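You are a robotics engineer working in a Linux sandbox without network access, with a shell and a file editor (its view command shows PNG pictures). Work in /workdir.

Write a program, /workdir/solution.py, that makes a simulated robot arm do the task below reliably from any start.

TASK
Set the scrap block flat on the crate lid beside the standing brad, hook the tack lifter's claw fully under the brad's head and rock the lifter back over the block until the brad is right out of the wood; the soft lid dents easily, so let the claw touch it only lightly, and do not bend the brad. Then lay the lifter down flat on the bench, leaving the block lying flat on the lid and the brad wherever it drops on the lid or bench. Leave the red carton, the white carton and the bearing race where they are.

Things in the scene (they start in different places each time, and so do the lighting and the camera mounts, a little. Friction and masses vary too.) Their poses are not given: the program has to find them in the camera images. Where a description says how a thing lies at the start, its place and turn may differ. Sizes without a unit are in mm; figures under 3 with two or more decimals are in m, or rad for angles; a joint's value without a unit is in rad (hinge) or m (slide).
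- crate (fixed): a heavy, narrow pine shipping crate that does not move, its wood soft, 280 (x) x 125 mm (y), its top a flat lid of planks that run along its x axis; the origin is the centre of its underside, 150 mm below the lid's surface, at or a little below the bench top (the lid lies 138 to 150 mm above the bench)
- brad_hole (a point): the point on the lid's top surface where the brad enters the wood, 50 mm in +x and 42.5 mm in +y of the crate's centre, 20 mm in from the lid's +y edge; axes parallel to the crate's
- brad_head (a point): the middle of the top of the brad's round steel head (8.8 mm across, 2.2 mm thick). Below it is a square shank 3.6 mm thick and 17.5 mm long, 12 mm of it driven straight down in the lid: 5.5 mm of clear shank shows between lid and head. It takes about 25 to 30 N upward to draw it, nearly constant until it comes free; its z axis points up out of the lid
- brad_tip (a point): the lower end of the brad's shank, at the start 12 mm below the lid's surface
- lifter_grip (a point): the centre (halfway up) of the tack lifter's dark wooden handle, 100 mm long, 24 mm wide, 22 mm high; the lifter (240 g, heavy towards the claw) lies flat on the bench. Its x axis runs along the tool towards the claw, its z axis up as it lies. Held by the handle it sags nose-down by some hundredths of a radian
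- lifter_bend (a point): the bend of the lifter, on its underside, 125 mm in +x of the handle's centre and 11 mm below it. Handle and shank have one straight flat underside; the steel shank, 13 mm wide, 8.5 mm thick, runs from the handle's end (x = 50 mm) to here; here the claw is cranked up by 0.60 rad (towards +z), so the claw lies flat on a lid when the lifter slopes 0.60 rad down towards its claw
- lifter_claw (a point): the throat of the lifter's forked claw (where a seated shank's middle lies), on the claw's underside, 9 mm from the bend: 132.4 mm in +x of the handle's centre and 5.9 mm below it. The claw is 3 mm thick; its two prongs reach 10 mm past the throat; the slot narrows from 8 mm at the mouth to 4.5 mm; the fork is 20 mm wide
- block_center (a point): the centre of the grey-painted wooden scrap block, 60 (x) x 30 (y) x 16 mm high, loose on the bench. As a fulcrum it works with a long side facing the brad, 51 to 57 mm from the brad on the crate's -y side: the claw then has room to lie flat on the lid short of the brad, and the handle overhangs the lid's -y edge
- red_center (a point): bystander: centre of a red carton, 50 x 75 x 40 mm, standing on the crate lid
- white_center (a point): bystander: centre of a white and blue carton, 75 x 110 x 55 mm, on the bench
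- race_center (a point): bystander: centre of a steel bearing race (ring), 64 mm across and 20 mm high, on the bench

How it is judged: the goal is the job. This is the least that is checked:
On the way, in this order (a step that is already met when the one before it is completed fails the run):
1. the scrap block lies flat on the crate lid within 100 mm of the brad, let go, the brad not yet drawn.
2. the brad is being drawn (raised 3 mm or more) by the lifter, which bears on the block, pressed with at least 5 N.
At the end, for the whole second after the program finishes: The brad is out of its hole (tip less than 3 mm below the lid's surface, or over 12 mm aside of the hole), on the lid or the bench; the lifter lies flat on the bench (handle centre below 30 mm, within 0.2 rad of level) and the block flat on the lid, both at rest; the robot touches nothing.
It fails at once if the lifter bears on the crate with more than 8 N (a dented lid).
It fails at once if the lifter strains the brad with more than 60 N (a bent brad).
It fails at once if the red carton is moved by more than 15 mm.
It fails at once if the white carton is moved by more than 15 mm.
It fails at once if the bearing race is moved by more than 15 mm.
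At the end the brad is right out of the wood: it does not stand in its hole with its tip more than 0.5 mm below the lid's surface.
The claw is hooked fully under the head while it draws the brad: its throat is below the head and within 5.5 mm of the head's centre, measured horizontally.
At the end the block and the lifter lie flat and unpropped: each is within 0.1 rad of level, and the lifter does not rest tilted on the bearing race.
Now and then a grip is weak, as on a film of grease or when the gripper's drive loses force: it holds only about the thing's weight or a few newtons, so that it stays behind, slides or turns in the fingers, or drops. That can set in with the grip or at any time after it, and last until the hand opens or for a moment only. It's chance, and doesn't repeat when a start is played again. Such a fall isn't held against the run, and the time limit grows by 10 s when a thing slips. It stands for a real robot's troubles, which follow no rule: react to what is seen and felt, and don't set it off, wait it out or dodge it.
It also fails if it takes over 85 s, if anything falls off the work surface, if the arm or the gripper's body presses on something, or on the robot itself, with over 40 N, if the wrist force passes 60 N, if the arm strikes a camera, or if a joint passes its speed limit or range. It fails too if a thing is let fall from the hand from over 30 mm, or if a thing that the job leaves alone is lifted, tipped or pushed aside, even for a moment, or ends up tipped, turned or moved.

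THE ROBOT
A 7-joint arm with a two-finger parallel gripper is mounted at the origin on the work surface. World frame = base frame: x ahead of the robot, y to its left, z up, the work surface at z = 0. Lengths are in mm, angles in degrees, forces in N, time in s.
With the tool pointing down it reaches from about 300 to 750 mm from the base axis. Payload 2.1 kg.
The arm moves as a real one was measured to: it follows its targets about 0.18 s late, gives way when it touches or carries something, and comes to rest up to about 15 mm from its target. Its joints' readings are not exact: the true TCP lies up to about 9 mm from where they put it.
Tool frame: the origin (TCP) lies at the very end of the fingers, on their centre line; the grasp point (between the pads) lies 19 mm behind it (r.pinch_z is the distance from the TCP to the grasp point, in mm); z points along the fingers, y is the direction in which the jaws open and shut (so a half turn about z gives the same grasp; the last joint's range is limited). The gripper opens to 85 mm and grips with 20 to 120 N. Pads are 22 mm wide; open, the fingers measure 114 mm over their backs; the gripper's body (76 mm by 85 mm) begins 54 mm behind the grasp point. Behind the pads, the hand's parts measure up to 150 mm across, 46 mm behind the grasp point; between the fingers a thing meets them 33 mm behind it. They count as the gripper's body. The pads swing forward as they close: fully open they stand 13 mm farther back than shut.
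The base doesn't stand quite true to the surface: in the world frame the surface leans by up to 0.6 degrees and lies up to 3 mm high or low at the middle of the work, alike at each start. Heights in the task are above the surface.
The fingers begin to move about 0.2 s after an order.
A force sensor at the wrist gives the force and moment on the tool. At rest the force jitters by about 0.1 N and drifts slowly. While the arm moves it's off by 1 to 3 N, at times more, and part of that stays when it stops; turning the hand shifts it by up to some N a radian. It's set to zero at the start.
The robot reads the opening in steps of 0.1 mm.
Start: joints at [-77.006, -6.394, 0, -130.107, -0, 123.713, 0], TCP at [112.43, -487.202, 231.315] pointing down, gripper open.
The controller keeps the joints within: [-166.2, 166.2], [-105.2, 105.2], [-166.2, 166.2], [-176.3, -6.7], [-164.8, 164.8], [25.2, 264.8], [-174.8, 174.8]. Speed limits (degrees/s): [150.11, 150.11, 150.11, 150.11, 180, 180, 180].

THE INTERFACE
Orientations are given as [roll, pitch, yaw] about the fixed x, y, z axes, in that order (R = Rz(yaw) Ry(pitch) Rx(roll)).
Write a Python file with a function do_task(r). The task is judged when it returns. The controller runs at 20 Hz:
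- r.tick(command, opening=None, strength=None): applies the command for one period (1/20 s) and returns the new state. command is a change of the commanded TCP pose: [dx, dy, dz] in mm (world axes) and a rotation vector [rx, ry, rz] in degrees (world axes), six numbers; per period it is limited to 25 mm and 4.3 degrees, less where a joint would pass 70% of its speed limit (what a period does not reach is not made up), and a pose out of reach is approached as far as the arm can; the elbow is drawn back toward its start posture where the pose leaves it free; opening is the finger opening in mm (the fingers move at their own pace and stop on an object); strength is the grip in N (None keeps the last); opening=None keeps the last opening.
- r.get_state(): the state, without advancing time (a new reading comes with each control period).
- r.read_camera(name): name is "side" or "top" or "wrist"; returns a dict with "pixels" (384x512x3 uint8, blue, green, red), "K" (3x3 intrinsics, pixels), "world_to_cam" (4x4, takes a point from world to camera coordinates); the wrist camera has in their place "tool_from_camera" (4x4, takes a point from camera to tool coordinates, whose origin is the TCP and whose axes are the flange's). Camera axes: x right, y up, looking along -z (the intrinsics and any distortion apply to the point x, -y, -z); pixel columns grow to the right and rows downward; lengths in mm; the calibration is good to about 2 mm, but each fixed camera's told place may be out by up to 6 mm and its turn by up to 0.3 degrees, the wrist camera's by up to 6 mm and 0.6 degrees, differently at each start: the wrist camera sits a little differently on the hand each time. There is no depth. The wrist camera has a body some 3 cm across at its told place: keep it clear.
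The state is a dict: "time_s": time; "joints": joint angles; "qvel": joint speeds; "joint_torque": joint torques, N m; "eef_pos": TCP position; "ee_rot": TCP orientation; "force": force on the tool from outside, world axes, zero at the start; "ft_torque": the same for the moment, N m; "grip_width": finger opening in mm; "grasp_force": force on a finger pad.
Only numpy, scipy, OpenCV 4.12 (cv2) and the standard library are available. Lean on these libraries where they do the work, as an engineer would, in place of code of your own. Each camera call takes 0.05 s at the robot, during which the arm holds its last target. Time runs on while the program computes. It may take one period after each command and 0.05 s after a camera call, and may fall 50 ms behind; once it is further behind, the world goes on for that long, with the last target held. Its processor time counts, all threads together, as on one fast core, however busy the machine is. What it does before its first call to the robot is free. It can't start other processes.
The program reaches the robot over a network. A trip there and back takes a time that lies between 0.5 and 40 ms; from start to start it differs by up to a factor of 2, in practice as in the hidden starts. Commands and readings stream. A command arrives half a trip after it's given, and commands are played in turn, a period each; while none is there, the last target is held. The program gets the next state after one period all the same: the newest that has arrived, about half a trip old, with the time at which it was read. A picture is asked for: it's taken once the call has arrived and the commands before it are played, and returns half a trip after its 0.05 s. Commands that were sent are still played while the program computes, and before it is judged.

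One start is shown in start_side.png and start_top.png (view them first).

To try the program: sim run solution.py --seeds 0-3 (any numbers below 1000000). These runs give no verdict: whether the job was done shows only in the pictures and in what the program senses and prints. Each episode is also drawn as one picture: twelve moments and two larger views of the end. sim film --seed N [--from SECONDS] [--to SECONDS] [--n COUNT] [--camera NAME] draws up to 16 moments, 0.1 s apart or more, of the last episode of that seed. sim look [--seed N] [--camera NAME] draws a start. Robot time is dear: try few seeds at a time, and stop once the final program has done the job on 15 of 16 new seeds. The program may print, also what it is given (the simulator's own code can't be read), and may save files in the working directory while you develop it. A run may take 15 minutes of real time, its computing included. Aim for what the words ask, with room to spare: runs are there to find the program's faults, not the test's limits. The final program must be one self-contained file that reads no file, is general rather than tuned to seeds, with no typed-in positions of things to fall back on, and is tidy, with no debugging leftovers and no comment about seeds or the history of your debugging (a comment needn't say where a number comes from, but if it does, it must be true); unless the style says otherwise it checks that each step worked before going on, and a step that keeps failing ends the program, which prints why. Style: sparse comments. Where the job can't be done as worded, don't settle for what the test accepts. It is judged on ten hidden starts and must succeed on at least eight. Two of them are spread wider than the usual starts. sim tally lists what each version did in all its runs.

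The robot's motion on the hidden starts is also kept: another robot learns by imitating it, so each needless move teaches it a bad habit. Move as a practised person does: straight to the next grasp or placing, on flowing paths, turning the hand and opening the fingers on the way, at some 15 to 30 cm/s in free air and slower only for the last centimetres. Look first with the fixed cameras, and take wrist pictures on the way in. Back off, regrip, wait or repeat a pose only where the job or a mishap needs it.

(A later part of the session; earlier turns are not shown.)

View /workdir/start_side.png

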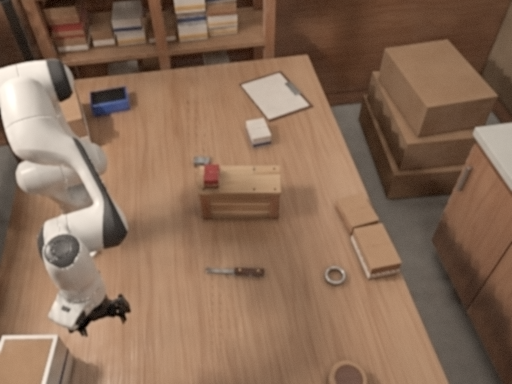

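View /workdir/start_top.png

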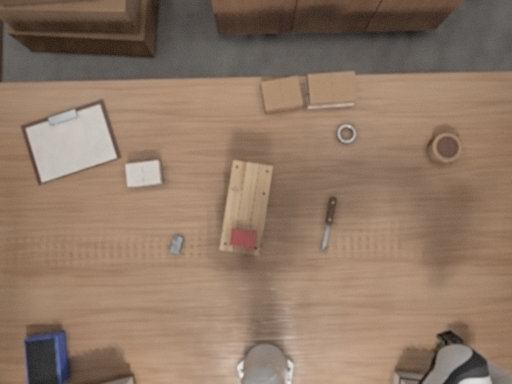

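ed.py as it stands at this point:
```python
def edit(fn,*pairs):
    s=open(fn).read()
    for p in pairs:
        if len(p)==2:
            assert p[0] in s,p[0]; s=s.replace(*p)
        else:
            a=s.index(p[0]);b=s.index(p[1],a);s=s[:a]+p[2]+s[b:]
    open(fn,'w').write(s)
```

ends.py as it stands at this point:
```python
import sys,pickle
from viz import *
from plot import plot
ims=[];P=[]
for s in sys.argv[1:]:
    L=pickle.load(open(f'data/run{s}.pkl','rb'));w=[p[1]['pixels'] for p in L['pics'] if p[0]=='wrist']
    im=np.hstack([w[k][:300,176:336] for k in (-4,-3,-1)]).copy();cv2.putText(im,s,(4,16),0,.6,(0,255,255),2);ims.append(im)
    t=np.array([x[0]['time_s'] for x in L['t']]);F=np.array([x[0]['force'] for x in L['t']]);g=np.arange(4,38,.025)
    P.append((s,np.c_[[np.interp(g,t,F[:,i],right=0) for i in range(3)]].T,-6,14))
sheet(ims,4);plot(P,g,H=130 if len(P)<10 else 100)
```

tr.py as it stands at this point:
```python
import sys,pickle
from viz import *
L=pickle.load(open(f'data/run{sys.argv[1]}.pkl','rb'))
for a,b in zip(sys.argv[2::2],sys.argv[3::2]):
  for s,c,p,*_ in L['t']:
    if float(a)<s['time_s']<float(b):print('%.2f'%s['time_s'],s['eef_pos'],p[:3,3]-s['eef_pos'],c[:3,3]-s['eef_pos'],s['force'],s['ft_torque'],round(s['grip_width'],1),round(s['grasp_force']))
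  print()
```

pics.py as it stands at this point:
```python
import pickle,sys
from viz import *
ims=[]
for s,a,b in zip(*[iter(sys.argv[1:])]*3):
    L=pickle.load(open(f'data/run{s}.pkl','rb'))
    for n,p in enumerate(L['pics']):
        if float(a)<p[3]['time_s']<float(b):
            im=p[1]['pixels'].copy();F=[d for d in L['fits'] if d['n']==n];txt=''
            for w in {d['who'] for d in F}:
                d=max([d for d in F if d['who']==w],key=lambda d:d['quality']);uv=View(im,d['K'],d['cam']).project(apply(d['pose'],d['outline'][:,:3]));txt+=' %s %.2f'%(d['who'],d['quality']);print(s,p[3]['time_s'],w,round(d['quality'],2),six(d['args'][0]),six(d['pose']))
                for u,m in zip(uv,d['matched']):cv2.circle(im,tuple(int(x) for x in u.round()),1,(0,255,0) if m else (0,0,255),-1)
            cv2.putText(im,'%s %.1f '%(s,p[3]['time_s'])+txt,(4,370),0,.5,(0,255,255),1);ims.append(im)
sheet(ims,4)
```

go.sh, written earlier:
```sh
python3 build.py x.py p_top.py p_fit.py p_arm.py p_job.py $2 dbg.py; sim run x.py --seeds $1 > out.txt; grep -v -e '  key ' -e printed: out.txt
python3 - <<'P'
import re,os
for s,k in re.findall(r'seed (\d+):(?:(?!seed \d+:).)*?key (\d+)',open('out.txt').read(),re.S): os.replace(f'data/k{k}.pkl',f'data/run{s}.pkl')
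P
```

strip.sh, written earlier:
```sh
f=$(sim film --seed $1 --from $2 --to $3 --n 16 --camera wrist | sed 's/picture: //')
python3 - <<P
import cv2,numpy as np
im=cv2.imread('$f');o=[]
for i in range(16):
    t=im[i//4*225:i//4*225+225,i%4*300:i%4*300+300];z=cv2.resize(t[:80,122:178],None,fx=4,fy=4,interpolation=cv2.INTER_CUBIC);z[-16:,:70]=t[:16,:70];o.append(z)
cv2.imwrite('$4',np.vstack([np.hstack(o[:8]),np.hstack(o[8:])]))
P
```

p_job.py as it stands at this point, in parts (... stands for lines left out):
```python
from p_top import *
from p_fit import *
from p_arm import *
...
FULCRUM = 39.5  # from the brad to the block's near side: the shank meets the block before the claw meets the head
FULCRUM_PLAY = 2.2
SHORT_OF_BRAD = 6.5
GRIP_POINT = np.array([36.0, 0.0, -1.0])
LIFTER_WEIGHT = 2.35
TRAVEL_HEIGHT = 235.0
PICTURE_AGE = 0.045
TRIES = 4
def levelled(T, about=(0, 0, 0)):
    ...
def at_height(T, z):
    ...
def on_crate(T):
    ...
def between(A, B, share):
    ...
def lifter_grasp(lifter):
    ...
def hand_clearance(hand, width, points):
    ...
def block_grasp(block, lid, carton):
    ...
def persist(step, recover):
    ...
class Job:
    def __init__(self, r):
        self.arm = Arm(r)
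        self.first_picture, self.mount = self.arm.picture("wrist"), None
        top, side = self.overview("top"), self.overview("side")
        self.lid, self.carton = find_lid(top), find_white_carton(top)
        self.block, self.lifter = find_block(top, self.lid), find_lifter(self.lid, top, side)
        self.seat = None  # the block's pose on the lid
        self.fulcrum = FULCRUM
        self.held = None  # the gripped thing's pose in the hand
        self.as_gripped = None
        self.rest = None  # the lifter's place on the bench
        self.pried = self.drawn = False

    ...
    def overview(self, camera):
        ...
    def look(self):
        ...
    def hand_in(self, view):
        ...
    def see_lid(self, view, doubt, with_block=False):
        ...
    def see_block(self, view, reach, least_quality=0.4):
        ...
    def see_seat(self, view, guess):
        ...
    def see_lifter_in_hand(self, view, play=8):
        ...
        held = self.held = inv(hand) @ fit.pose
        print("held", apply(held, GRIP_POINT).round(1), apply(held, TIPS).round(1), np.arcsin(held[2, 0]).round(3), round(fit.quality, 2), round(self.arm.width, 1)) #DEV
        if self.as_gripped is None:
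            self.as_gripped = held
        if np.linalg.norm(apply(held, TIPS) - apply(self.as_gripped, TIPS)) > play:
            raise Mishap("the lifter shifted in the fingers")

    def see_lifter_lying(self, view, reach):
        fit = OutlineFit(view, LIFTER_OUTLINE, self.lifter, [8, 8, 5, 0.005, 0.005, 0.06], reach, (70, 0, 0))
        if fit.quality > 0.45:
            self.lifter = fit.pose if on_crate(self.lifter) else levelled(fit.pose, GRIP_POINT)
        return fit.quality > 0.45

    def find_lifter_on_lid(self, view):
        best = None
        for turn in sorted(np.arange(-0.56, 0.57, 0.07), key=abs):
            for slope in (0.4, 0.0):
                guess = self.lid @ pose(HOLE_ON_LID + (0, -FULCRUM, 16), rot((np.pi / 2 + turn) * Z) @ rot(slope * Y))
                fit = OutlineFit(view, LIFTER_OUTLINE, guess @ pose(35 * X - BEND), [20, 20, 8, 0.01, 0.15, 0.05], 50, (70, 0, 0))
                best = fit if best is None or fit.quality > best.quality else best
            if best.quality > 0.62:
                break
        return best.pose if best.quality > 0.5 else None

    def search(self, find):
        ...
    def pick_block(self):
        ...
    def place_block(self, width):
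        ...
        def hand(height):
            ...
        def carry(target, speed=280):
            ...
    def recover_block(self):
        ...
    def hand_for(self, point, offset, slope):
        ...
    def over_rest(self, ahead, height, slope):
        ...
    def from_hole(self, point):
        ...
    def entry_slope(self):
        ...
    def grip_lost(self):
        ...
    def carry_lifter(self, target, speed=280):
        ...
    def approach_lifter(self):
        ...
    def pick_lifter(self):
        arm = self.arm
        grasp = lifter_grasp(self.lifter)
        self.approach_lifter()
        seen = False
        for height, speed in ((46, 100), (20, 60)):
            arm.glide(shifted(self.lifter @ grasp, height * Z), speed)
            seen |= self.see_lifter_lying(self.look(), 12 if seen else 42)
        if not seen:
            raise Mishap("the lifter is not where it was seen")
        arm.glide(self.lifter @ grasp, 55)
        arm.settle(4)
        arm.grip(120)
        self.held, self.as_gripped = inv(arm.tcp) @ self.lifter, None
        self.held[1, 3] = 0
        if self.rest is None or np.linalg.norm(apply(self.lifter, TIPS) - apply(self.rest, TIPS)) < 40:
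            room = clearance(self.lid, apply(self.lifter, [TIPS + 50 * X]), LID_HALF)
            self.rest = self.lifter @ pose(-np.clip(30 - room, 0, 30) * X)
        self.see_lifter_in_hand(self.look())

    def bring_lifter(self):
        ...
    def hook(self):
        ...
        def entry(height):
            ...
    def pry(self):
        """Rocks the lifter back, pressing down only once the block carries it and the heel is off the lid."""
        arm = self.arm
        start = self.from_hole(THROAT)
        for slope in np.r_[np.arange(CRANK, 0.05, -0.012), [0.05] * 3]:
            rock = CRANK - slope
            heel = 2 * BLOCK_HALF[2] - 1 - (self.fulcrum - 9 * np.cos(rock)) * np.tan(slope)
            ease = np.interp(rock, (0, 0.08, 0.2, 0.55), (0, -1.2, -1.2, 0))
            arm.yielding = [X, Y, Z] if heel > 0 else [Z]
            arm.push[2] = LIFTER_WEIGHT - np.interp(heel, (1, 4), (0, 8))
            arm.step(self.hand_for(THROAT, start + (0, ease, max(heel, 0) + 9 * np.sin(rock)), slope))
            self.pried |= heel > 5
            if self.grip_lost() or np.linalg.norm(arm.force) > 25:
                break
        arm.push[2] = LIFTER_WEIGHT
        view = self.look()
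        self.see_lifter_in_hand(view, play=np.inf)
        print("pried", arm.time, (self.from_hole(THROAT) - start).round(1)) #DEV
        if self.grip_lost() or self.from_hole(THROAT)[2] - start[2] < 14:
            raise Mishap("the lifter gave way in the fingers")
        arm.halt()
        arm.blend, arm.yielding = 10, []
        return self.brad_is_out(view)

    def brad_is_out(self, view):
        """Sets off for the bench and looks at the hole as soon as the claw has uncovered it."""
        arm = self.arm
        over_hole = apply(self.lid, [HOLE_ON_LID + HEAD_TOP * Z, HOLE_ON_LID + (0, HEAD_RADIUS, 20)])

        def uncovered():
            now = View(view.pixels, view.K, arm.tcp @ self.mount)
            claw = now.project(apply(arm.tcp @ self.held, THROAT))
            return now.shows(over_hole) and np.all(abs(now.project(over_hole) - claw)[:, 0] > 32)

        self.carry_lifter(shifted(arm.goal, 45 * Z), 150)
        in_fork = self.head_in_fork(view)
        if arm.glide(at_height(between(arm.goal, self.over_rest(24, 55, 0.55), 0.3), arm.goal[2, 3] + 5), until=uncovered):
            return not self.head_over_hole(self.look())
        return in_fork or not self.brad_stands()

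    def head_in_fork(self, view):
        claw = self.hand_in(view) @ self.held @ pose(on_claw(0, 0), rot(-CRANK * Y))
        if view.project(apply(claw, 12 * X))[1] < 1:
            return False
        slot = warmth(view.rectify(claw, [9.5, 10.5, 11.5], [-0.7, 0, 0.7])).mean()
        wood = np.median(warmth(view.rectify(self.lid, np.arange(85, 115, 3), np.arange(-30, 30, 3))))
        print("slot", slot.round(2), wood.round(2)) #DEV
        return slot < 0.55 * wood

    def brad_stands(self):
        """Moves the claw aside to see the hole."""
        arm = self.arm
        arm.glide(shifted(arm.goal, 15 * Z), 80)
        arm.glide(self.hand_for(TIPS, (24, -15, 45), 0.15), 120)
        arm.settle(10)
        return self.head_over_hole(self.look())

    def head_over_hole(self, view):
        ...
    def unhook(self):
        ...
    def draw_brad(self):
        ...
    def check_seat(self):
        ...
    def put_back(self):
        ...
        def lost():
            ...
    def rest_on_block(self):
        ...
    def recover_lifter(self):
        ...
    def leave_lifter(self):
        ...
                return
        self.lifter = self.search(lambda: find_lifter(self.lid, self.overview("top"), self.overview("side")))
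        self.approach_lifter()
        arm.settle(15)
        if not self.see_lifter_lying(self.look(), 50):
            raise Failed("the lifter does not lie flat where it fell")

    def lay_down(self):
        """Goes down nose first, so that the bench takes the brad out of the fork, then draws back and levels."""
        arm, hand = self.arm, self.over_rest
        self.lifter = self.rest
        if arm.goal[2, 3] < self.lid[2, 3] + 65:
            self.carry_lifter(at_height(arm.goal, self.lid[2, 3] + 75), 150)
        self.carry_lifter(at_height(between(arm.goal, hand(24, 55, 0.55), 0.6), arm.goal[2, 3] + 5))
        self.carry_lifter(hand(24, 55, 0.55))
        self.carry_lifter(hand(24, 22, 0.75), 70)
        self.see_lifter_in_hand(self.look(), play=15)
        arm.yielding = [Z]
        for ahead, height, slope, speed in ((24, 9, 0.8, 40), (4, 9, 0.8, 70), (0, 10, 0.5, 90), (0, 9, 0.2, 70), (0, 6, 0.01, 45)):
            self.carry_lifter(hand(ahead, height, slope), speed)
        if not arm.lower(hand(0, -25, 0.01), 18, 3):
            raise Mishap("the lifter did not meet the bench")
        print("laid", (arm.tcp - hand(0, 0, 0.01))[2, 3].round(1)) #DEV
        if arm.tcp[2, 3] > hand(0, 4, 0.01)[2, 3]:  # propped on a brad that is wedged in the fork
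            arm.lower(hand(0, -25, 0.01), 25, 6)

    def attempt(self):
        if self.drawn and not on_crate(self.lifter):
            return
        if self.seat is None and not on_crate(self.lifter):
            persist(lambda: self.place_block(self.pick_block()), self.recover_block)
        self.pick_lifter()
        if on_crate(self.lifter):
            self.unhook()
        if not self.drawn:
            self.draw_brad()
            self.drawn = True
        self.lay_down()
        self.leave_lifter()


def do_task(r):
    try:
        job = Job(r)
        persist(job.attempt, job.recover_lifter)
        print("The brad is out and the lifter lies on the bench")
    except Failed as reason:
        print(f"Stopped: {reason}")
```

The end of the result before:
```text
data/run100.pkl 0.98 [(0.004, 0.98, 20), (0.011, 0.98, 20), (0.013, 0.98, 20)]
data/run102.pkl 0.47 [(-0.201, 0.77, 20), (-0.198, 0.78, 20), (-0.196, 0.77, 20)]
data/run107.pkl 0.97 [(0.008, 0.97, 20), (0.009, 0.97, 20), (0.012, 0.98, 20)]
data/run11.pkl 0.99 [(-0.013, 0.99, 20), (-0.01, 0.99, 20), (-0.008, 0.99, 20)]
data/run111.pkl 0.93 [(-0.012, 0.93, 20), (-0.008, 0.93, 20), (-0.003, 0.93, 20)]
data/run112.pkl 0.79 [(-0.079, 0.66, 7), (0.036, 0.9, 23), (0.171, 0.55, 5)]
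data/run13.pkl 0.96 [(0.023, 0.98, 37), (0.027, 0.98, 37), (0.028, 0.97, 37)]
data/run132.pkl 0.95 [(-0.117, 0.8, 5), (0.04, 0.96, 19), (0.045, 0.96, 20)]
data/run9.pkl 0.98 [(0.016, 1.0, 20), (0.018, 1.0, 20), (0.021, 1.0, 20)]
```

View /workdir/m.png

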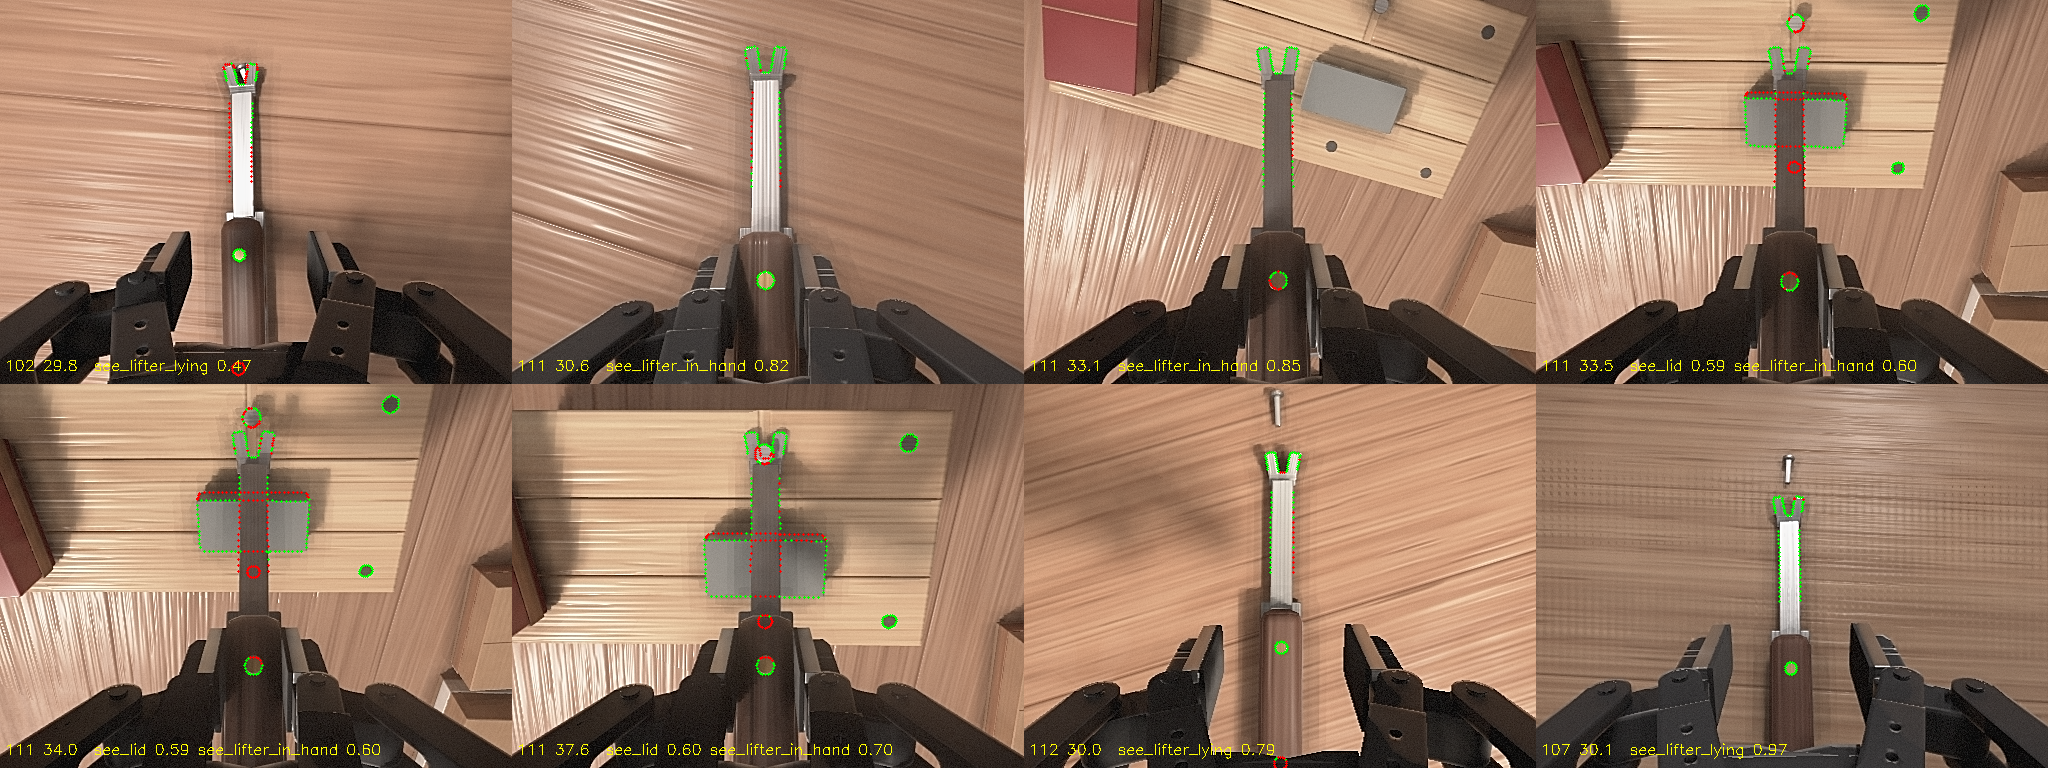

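```bash
cd /workdir && python3 - <<'P'
from ed import edit
s=open('p_job.py').read()
def rep(a,b):
    global s
    assert s.count(a)==1,a
    s=s.replace(a,b)
def span(a,b,new):
    global s
    i=s.index(a);j=s.index(b,i);s=s[:i]+new+s[j:]
rep("TRIES = 4\n","TRIES = 4\nSWEEP = 24.0  # how far the claw draws back from a brad that lies on the bench\n")
rep("self.pried = self.drawn = False","self.pried = self.drawn = self.propped = False")
span("    def see_lifter_lying(","    def find_lifter_on_lid",'''    def see_lifter_lying(self, view, reach):
        fit = OutlineFit(view, LIFTER_OUTLINE, self.lifter, [8, 8, 5, 0.005, 0.005, 0.06], reach, (70, 0, 0))
        if self.drawn:
            rolled = [OutlineFit(view, LIFTER_OUTLINE, fit.pose @ pose(rotation=rot(roll * X)),
                                 [4, 4, 2, 0.2, 0.005, 0.04], 6, (70, 0, 0)) for roll in (0, -0.25, 0.25)]
            fit = max([fit] + rolled, key=lambda each: each.quality)
            self.propped = abs(fit.pose[2, 1]) > 0.085
            print("roll", fit.pose[2, 1].round(3), round(fit.quality, 2)) #DEV
        if fit.quality > 0.45:
            self.lifter = fit.pose if on_crate(self.lifter) else levelled(fit.pose, GRIP_POINT)
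        return fit.quality > 0.45

''')
rep("[TIPS + 50 * X]","[TIPS + 3 * SWEEP * X]")
rep("self.from_hole(THROAT)[2] - start[2] < 14","self.from_hole(THROAT)[2] - start[2] < 12.5")
rep('''        in_fork = self.head_in_fork(view)
        if arm.glide(at_height(between(arm.goal, self.over_rest(24, 55, 0.55), 0.3), arm.goal[2, 3] + 5), until=uncovered):
''','''        in_fork = self.steel_in_slot(view, 12, self.lid @ pose(100 * X))
        towards_bench = between(arm.goal, self.over_rest(2 * SWEEP, 55, 0.55), 0.3)
        if arm.glide(at_height(towards_bench, arm.goal[2, 3] + 5), until=uncovered):
''')
span("    def head_in_fork(","    def brad_stands",'''    def steel_in_slot(self, view, reach, bare_wood):
        """Whether the brad shows between the prongs, up to a distance from the bend."""
        claw = self.hand_in(view) @ self.held @ pose(on_claw(0, 0), rot(-CRANK * Y))
        if view.project(apply(claw, 12 * X))[1] < 1:
            return False
        slot = np.sort(warmth(view.rectify(claw, np.arange(9.5, reach), [-0.7, 0, 0.7])), None)[:9].mean()
        wood = np.median(warmth(view.rectify(bare_wood, np.arange(-15, 15, 3), np.arange(-30, 30, 3))))
        print("slot", slot.round(2), wood.round(2)) #DEV
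        return slot < 0.55 * wood

''')
span("    def lay_down(","def do_task",'''    def lay_down(self):
        """Goes down nose first, so that the bench takes the brad out of the fork, then draws back and levels."""
        arm, hand = self.arm, self.over_rest
        self.lifter = self.rest = self.rest @ pose(SWEEP * X)
        if arm.goal[2, 3] < self.lid[2, 3] + 65:
            self.carry_lifter(at_height(arm.goal, self.lid[2, 3] + 75), 150)
        self.carry_lifter(at_height(between(arm.goal, hand(SWEEP, 55, 0.55), 0.6), arm.goal[2, 3] + 5))
        self.carry_lifter(hand(SWEEP, 55, 0.55))
        self.carry_lifter(hand(SWEEP, 22, 0.75), 70)
        self.see_lifter_in_hand(self.look(), play=15)
        arm.yielding = [Z]
        sweep = ((SWEEP, 9, 0.8, 40), (4, 9, 0.8, 70), (0, 10, 0.5, 90), (0, 9, 0.2, 70), (0, 6, 0.01, 45))
        for ahead, height, slope, speed in sweep:
            self.carry_lifter(hand(ahead, height, slope), speed)

    def draw_back(self):
        """Lifts the claw off the brad and moves the lifter's place back from it."""
        self.carry_lifter(self.over_rest(0, 11, 0.01), 40)
        self.lifter = self.rest = self.rest @ pose(-SWEEP * X)
        self.carry_lifter(self.over_rest(0, 7, 0.01), 70)

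    def touch_down(self):
        """Lowers the lifter onto the bench; a brad that is still wedged in the fork is pressed out and left ahead."""
        arm = self.arm
        for tries_left in (2, 1, 0):
            if not arm.lower(self.over_rest(0, -25, 0.01), 18, 3):
                raise Mishap("the lifter did not meet the bench")
            height = (arm.tcp - self.over_rest(0, 0, 0.01))[2, 3]
            print("laid", arm.time, height.round(1)) #DEV
            on_brad = self.steel_in_slot(self.look(), 20, self.rest @ pose(BEND + 45 * Y)) or height > 4
            if not (on_brad and tries_left):
                return
            print("The brad is caught under the claw")
            arm.lower(self.over_rest(0, -25, 0.01), 25, 5)
            self.draw_back()

    def attempt(self):
        if self.drawn and not on_crate(self.lifter):
            if not self.propped:
                return
            self.pick_lifter()
            self.rest, self.arm.push[2] = self.lifter, LIFTER_WEIGHT
            self.draw_back()
        else:
            if self.seat is None and not on_crate(self.lifter):
                persist(lambda: self.place_block(self.pick_block()), self.recover_block)
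            self.pick_lifter()
            if on_crate(self.lifter):
                self.unhook()
            if not self.drawn:
                self.draw_brad()
                self.drawn = True
            self.lay_down()
        self.touch_down()
        self.leave_lifter()
        if self.propped:
            raise Mishap("the lifter does not lie flat")


''')
rep("    def lay_down(self):","    def return_lifter(self):")
rep("self.lay_down()","self.return_lifter()")
open('p_job.py','w').write(s)
P
bash go.sh 204,205,102,5 | grep -v held; python3 ends.py 204 205 102 5
```

View /workdir/m.png

```text
seed 204: ran (34.52 s, 0.53 s of it while the program computed)
  peaks (forces smoothed over 0.04 s; joint_speed as a share of its limit): {'wrist_N': 11.22, 'joint_speed': 0.43}
    block z by touch 7.4
    seat -1.1 40.4 -0.006 0.7
    touch 19.1833 [ 0. -6. -1.]
    seated 21.4 14.5 [ 0.2 -0.1 -0.9] [ 0.   0.  -1.2] [ 0.1 -3.   2.8]
    pried 23.8583 [-2.6  3.8 17.5]
    slot 0.06 0.36
    stands [np.float64(0.1875), np.float64(0.1875), np.float64(0.1875), np.float64(0.0), np.float64(0.21875)]
    laid 29.275 -1.1
    slot 0.08 0.46
    The brad is caught under the claw
    laid 31.8917 -0.6
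    slot 0.41 0.47
    roll 0.025 1.0
    The brad is out and the lifter lies on the bench
seed 205: ran (50.48 s, 0.8 s of it while the program computed)
  peaks (forces smoothed over 0.04 s; joint_speed as a share of its limit): {'wrist_N': 7.61, 'joint_speed': 0.43}
    block z by touch 8.5
    seat -1.0 39.4 -0.007 0.6
    touch 20.4833 [ 0.3 -7.1 -1.1]
    seated 22.7 14.5 [ 0.3  0.3 -0.6] [ 0.   0.  -2.6] [-0.4 -1.8  1.7]
    pried 25.1583 [-2.3  2.8 16.4]
    slot 0.37 0.38
    stands [np.float64(0.34375), np.float64(0.6875), np.float64(0.71875), np.float64(0.78125), np.float64(0.71875)]
    The claw did not take the brad
    seat -0.8 40.1 -0.002 0.66
    touch 29.725 [ 0.4 -7.2 -1.6]
    seated 31.9417 14.5 [ 1.4  0.3 -1. ] [ 0.   0.  -3.9] [-0.  -1.6  1.8]
    pried 34.4083 [-2.1  1.  12.5]
    Mishap: the lifter gave way in the fingers
    seat -0.7 41.3 -0.003 0.59
    stands [np.float64(0.09375), np.float64(0.0625), np.float64(0.0), np.float64(0.0), np.float64(0.0)]
    laid 47.75 0.7
    slot 0.42 0.39
    roll 0.0 1.0
    The brad is out and the lifter lies on the bench
seed 102: ran (31.67 s, 0.55 s of it while the program computed)
  peaks (forces smoothed over 0.04 s; joint_speed as a share of its limit): {'wrist_N': 8.03, 'joint_speed': 0.45}
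    block z by touch 8.0
    seat -1.6 40.3 -0.014 0.63
    touch 18.8417 [-0.1 -6.6 -0.7]
    seated 21.0583 14.5 [ 0.4 -0.2 -0.3] [ 0.   0.  -1.4] [-0.  -3.6  2.8]
    pried 23.525 [-2.   3.1 18.1]
    slot 0.0 0.35
    stands [np.float64(0.09375), np.float64(0.09375), np.float64(0.03125), np.float64(0.09375), np.float64(0.0)]
    laid 29.025 -1.0
    slot 0.4 0.44
    roll 0.0 0.83
    The brad is out and the lifter lies on the bench
seed 5: ran (32.97 s, 0.49 s of it while the program computed)
  peaks (forces smoothed over 0.04 s; joint_speed as a share of its limit): {'wrist_N': 8.14, 'joint_speed': 0.43}
    block z by touch 7.3
    seat -0.9 39.1 -0.008 0.87
    touch 20.1417 [-0.  -6.7 -1.5]
    seated 22.3583 14.5 [ 0.6  0.  -1.1] [ 0.   0.  -1.7] [-0.5 -1.9  1.8]
    pried 24.825 [-2.9  2.7 17.1]
    slot 0.07 0.37
    stands [np.float64(0.125), np.float64(0.15625), np.float64(0.1875), np.float64(0.0625), np.float64(0.03125)]
    laid 30.2833 -1.5
    slot 0.4 0.42
    roll 0.036 1.0
    The brad is out and the lifter lies on the bench
seed 5 drawn, picture: /workdir/pics/film_100_5.png
seed 102 drawn, picture: /workdir/pics/film_100_102.png
seed 204 drawn, picture: /workdir/pics/film_100_204.png
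seed 205 drawn, picture: /workdir/pics/film_100_205.png
4 run
```

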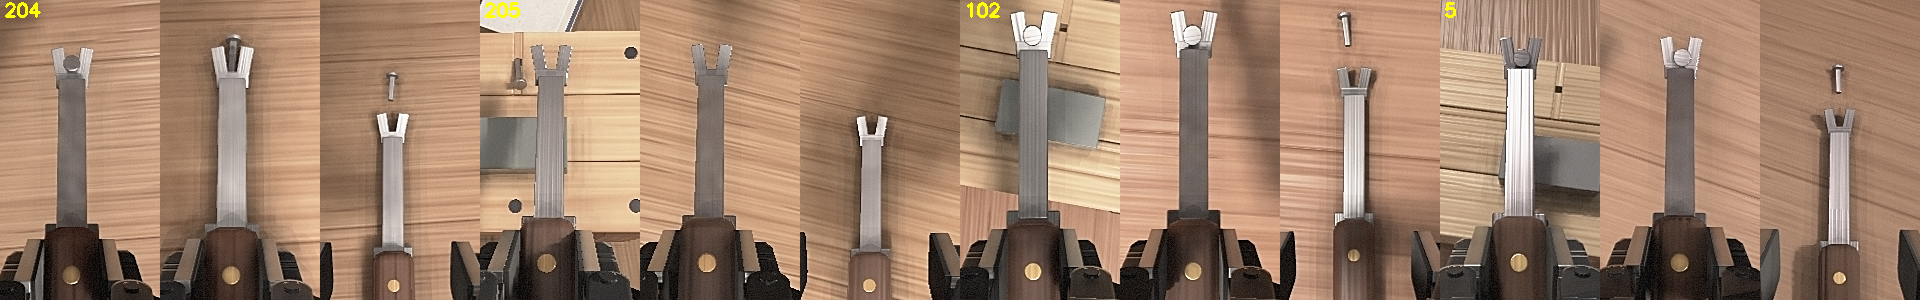

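```bash
cd /workdir && bash strip.sh 205 22.2 26 s1.png; bash strip.sh 205 31 35 s2.png; python3 -c "
import cv2,numpy as np
cv2.imwrite('s1.png',np.vstack([cv2.imread('s1.png'),cv2.imread('s2.png')]))"; awk '/seed 205: ran/,/seed 102/' out.txt | grep -e held -e pried -e seated; python3 tr.py 205 22.4 25.4; python3 pics.py 205 22 36 >/dev/null
```

View /workdir/s1.png

View /workdir/m.png

```text
    held [-0.1  0.2  0.7] [-88.4  -0.   57. ] 0.574 0.91 21.2
    held [-0.2  0.4  0.8] [-88.4   0.1  57.1] 0.575 0.67 21.2
    held [-0.1  0.4  0.7] [-88.6   0.   56.7] 0.571 0.52 21.2
    held [-0.2  0.3  0.7] [-88.3   0.   57.2] 0.578 0.57 21.2
    held [-0.1 -0.3  0.6] [-88.5   0.4  56.6] 0.572 0.57 21.2
    seated 22.7 14.5 [ 0.3  0.3 -0.6] [ 0.   0.  -2.6] [-0.4 -1.8  1.7]
    held [-0.2  0.1  0.6] [-89.1   0.3  56. ] 0.564 0.75 21.2
    pried 25.1583 [-2.3  2.8 16.4]
    held [-0.2  0.4  0.6] [-88.3  -0.1  57.2] 0.578 0.55 21.2
    held [-0.1  0.3  0.5] [-88.1   0.1  57.2] 0.579 0.57 21.2
    held [-0.3 -0.2  0.5] [-88.5   0.2  56.8] 0.575 0.57 21.2
    seated 31.9417 14.5 [ 1.4  0.3 -1. ] [ 0.   0.  -3.9] [-0.  -1.6  1.8]
    held [0.2 0.1 0.3] [-86.    0.2  59.7] 0.611 0.66 21.2
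    pried 34.4083 [-2.1  1.  12.5]
    held [-0.5  0.   0.9] [-86.8   0.8  60.1] 0.609 0.62 21.2
    held [ 0.3 -0.   0.5] [-83.6  -0.1  63.2] 0.648 0.9 20.9
22.43 [671.51 104.39 213.83] [-0.04  0.15 -1.38] [-2.91  7.58  4.51] [-0.27 -1.25 -1.89] [-0.15 -0.05 -0.01] 21.2 119
22.48 [671.56 104.43 213.56] [-0.04  0.43 -1.36] [0.89 7.92 4.7 ] [-0.39 -1.5  -1.32] [-0.33  0.06  0.03] 21.2 119
22.53 [671.58 104.35 213.45] [-0.    0.94 -1.36] [2.55 7.56 4.49] [-0.3  -1.5  -1.42] [-0.32  0.12  0.04] 21.2 119
22.58 [671.57 104.42 213.45] [ 0.08  1.36 -1.37] [3.56 8.44 4.61] [-0.42 -1.74 -1.03] [-0.56  0.11  0.01] 21.2 119
22.63 [671.56 104.46 213.45] [ 0.16  1.81 -1.37] [4.02 8.8  4.6 ] [-0.11 -2.13 -1.09] [-0.58  0.04  0.01] 21.2 119
22.75 [671.56 104.5  213.45] [ 0.   -0.04  0.  ] [-3.69  1.01  5.64] [-0.12 -2.41 -1.04] [-0.66  0.04  0.01] 21.2 119
22.80 [671.56 104.47 213.45] [-0.16 -0.03 -0.06] [-6.43 -0.99  4.72] [-0.09 -2.31 -0.74] [-0.67  0.04  0.01] 21.2 119
22.85 [671.56 104.05 213.41] [-0.45  0.19 -0.28] [-7.61 -1.07  3.99] [ 0.44  0.15 -2.52] [ 0.01 -0.03  0.  ] 21.2 119
22.90 [671.43 103.81 213.01] [-0.64 -0.03 -0.4 ] [-7.5   0.59  3.8 ] [-0.03  0.07 -1.21] [-0.13  0.2   0.05] 21.2 119
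22.95 [671.07 103.53 212.41] [-0.54 -0.47 -0.52] [-7.78  1.74  4.1 ] [-0.1   0.06 -1.4 ] [-0.22  0.12  0.02] 21.2 119
23.00 [670.79 103.18 211.69] [-0.38 -0.98 -0.64] [-7.65  1.03  3.78] [ 0.62 -0.33 -1.88] [-0.41  0.02  0.  ] 21.2 119
23.05 [670.46 102.49 210.67] [-0.17 -1.14 -0.46] [-7.28  0.7   4.14] [ 0.91 -0.73 -2.14] [-0.39 -0.09 -0.02] 21.2 119
23.10 [670.13 101.57 209.47] [ 0.04 -1.05 -0.1 ] [-6.87  1.24  4.82] [ 0.63 -0.25 -1.96] [-0.21 -0.07 -0.01] 21.2 119
23.15 [669.78 100.66 208.3 ] [ 0.26 -0.96  0.21] [-6.31  1.64  5.48] [-0.2  -0.11 -2.5 ] [-0.18 -0.06 -0.01] 21.2 119
23.20 [669.54  99.82 207.29] [ 0.4  -0.88  0.36] [-5.97  1.72  5.54] [ 0.33 -0.42 -2.6 ] [-0.21 -0.04 -0.01] 21.2 119
23.25 [669.39  99.09 206.41] [ 0.45 -0.84  0.36] [-5.85  1.65  5.36] [ 0.38 -0.15 -3.02] [-0.25 -0.03 -0.  ] 21.2 119
23.30 [669.27  98.49 205.58] [ 0.47 -0.87  0.32] [-5.62  1.61  5.51] [ 0.03 -0.02 -2.66] [-0.28 -0.03 -0.01] 21.2 119
23.35 [669.14  98.   204.71] [ 0.52 -0.97  0.3 ] [-5.41  1.42  5.98] [ 0.44  0.02 -2.42] [-0.32 -0.02 -0.01] 21.2 119
23.40 [669.    97.55 203.8 ] [ 0.58 -1.12  0.33] [-5.17  1.27  6.61] [-0.13  0.13 -2.68] [-0.34 -0.02 -0.  ] 21.2 119
23.45 [668.93  97.13 202.98] [ 0.56 -1.27  0.35] [-5.61  1.    4.98] [-0.01 -0.32 -2.13] [-0.28  0.02 -0.  ] 21.2 119
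23.50 [668.86  96.76 202.4 ] [ 0.55 -1.46  0.26] [-6.34  0.6   2.42] [-0.42  0.27 -1.97] [-0.32  0.05  0.02] 21.2 119
23.55 [668.68  96.31 201.74] [ 0.66 -1.57  0.37] [-6.78  0.33 -0.19] [-0.02  0.75 -2.33] [-0.25 -0.1  -0.03] 21.2 119
23.60 [668.58  95.93 200.89] [ 0.67 -1.72  0.73] [-7.28 -0.05 -1.83] [0.07 0.32 0.2 ] [-0.22 -0.01 -0.01] 21.2 119
23.65 [668.49  95.62 200.21] [ 0.68 -1.94  0.91] [-7.98 -0.29 -4.02] [0.71 0.58 1.54] [-0.18 -0.01 -0.01] 21.2 120
23.70 [668.39  95.4  199.68] [ 0.71 -2.22  0.93] [-8.45 -0.99 -6.5 ] [0.8  0.95 1.94] [-0.23 -0.07 -0.04] 21.2 120
23.75 [668.31  95.17 199.11] [ 0.73 -2.47  0.98] [-8.99 -1.57 -8.88] [0.61 1.32 2.99] [-0.24 -0.06 -0.04] 21.2 120
23.80 [668.24  94.97 198.58] [ 0.73 -2.72  0.98] [-9.16 -1.92 -9.58] [0.09 1.26 4.33] [-0.24 -0.05 -0.04] 21.2 120
23.85 [668.06  94.29 197.75] [ 0.84 -2.48  1.28] [-8.98 -1.74 -9.33] [1.14 1.91 3.63] [ 0.25 -0.27 -0.07] 21.2 119
23.90 [668.03  93.99 197.02] [ 0.82 -2.61  1.46] [-8.78 -1.23 -8.35] [0.19 0.73 6.3 ] [0.12 0.02 0.01] 21.2 120
23.95 [667.91  93.68 196.52] [ 0.88 -2.71  1.4 ] [-8.71 -2.04 -9.22] [0.8  1.25 4.73] [ 0.04 -0.16 -0.06] 21.2 120
24.00 [667.86  93.4  195.92] [ 0.87 -2.82  1.43] [-8.67 -1.96 -8.86] [0.06 1.11 3.92] [-0.2  -0.1  -0.04] 21.2 120
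24.05 [667.82  93.09 195.25] [ 0.86 -2.9   1.52] [-8.5  -1.89 -8.76] [0.34 1.69 5.95] [0.08 0.05 0.03] 21.2 120
24.10 [667.72  92.77 194.67] [ 0.9  -2.96  1.52] [-8.47 -2.24 -9.13] [0.69 2.16 5.25] [ 0.08 -0.09 -0.02] 21.2 120
24.15 [667.63  92.42 193.97] [ 0.93 -2.96  1.63] [-8.25 -2.21 -8.95] [0.46 1.51 5.94] [ 0.12 -0.04  0.  ] 21.2 120
24.20 [667.58  92.25 193.48] [ 0.93 -3.14  1.52] [-8.02 -2.36 -9.41] [ 0.86 -0.08  3.62] [-0.38 -0.05 -0.03] 21.2 120
24.25 [667.5   91.93 192.78] [ 0.97 -3.16  1.61] [-7.5  -2.13 -9.45] [0.28 0.85 5.57] [0.05 0.   0.02] 21.2 120
24.30 [667.39  91.61 192.1 ] [ 1.03 -3.15  1.68] [ -7.07  -2.41 -10.04] [0.85 0.9  4.25] [-0.02 -0.13  0.04] 21.2 120
24.35 [667.23  91.3  191.32] [ 1.15 -3.15  1.84] [ -6.27  -2.28 -10.27] [2.62 1.54 2.86] [ 0.46 -0.56 -0.16] 21.2 119
24.40 [667.19  91.17 190.49] [ 1.14 -3.32  2.04] [ -5.46  -2.35 -10.26] [1.2  1.05 4.62] [ 0.23 -0.12  0.06] 21.2 120
24.45 [667.07  90.89 189.89] [ 1.22 -3.31  2.  ] [ -4.78  -2.39 -11.52] [1.75 1.65 3.11] [ 0.25 -0.35 -0.09] 21.2 119
24.50 [666.96  90.7  189.28] [ 1.3  -3.4   1.97] [ -4.03  -2.28 -12.02] [1.09 0.9  2.56] [ 0.03 -0.28 -0.18] 21.2 119
24.55 [666.8   90.39 188.54] [ 1.42 -3.34  2.07] [ -3.55  -2.31 -12.37] [1.48 1.17 3.48] [ 0.3  -0.34 -0.16] 21.2 119
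24.60 [666.72  90.26 188.  ] [ 1.46 -3.45  1.96] [ -3.26  -2.44 -12.64] [0.65 0.2  3.95] [-0.05 -0.2  -0.14] 21.2 120
24.65 [666.58  89.85 187.35] [ 1.57 -3.27  1.96] [ -3.    -2.11 -13.01] [0.93 0.61 2.85] [-0.04 -0.25 -0.14] 21.2 119
24.70 [666.45  89.27 186.48] [ 1.67 -2.91  2.16] [ -2.66  -1.28 -12.35] [1.13 1.   3.88] [ 0.41 -0.23 -0.08] 21.2 119
24.75 [666.43  89.08 185.86] [ 1.67 -2.92  2.12] [ -2.77  -1.67 -12.76] [0.76 0.2  3.34] [ 0.28 -0.17 -0.07] 21.2 119
24.80 [666.39  88.91 185.17] [ 1.67 -2.93  2.15] [ -2.68  -1.76 -12.64] [0.18 0.69 3.6 ] [ 0.26 -0.13 -0.04] 21.2 119
24.85 [666.34  88.71 184.46] [ 1.7  -2.91  2.19] [ -2.66  -1.62 -12.57] [0.54 1.09 3.86] [ 0.33 -0.14 -0.04] 21.2 119
24.90 [666.29  88.51 183.75] [ 1.72 -2.87  2.23] [ -2.71  -1.61 -12.52] [0.58 0.34 4.23] [ 0.38 -0.15 -0.04] 21.2 119
24.95 [666.27  88.39 183.12] [ 1.72 -2.89  2.18] [ -2.86  -1.52 -12.48] [-0.3   1.16  4.02] [ 0.33 -0.07  0.02] 21.2 119
25.00 [666.22  88.26 182.5 ] [ 1.75 -2.9   2.12] [ -3.28  -1.1  -12.24] [0.4  0.97 3.23] [ 0.3  -0.1  -0.01] 21.2 119
25.05 [666.19  88.14 181.86] [ 1.77 -2.89  2.08] [ -3.32   0.7  -10.38] [0.04 0.94 3.74] [ 0.3  -0.06  0.01] 21.2 119
25.10 [666.16  88.04 181.24] [ 1.78 -2.9   2.03] [-3.31  1.68 -8.94] [-0.38  0.85  3.98] [ 0.28 -0.    0.06] 21.2 119
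25.21 [666.11  87.9  180.28] [0.03 0.06 0.38] [-0.23  3.08 13.07] [-0.41  0.08  3.47] [0.16 0.01 0.06] 21.2 119
25.26 [666.18  87.83 180.23] [-0.04  0.13  0.72] [ 0.26  2.35 18.1 ] [-0.37  0.78  1.61] [0.29 0.07 0.12] 21.2 119
25.31 [666.32  88.22 181.08] [-0.17 -0.26  0.77] [ 0.34  1.68 22.27] [ 0.07 -0.15 -2.79] [-1.19  0.13 -0.02] 21.2 119
25.36 [666.43  88.52 182.46] [-0.28 -0.56  1.08] [ 0.17  0.24 26.02] [ 0.14 -0.5  -3.53] [-1.24  0.15 -0.01] 21.2 119
```

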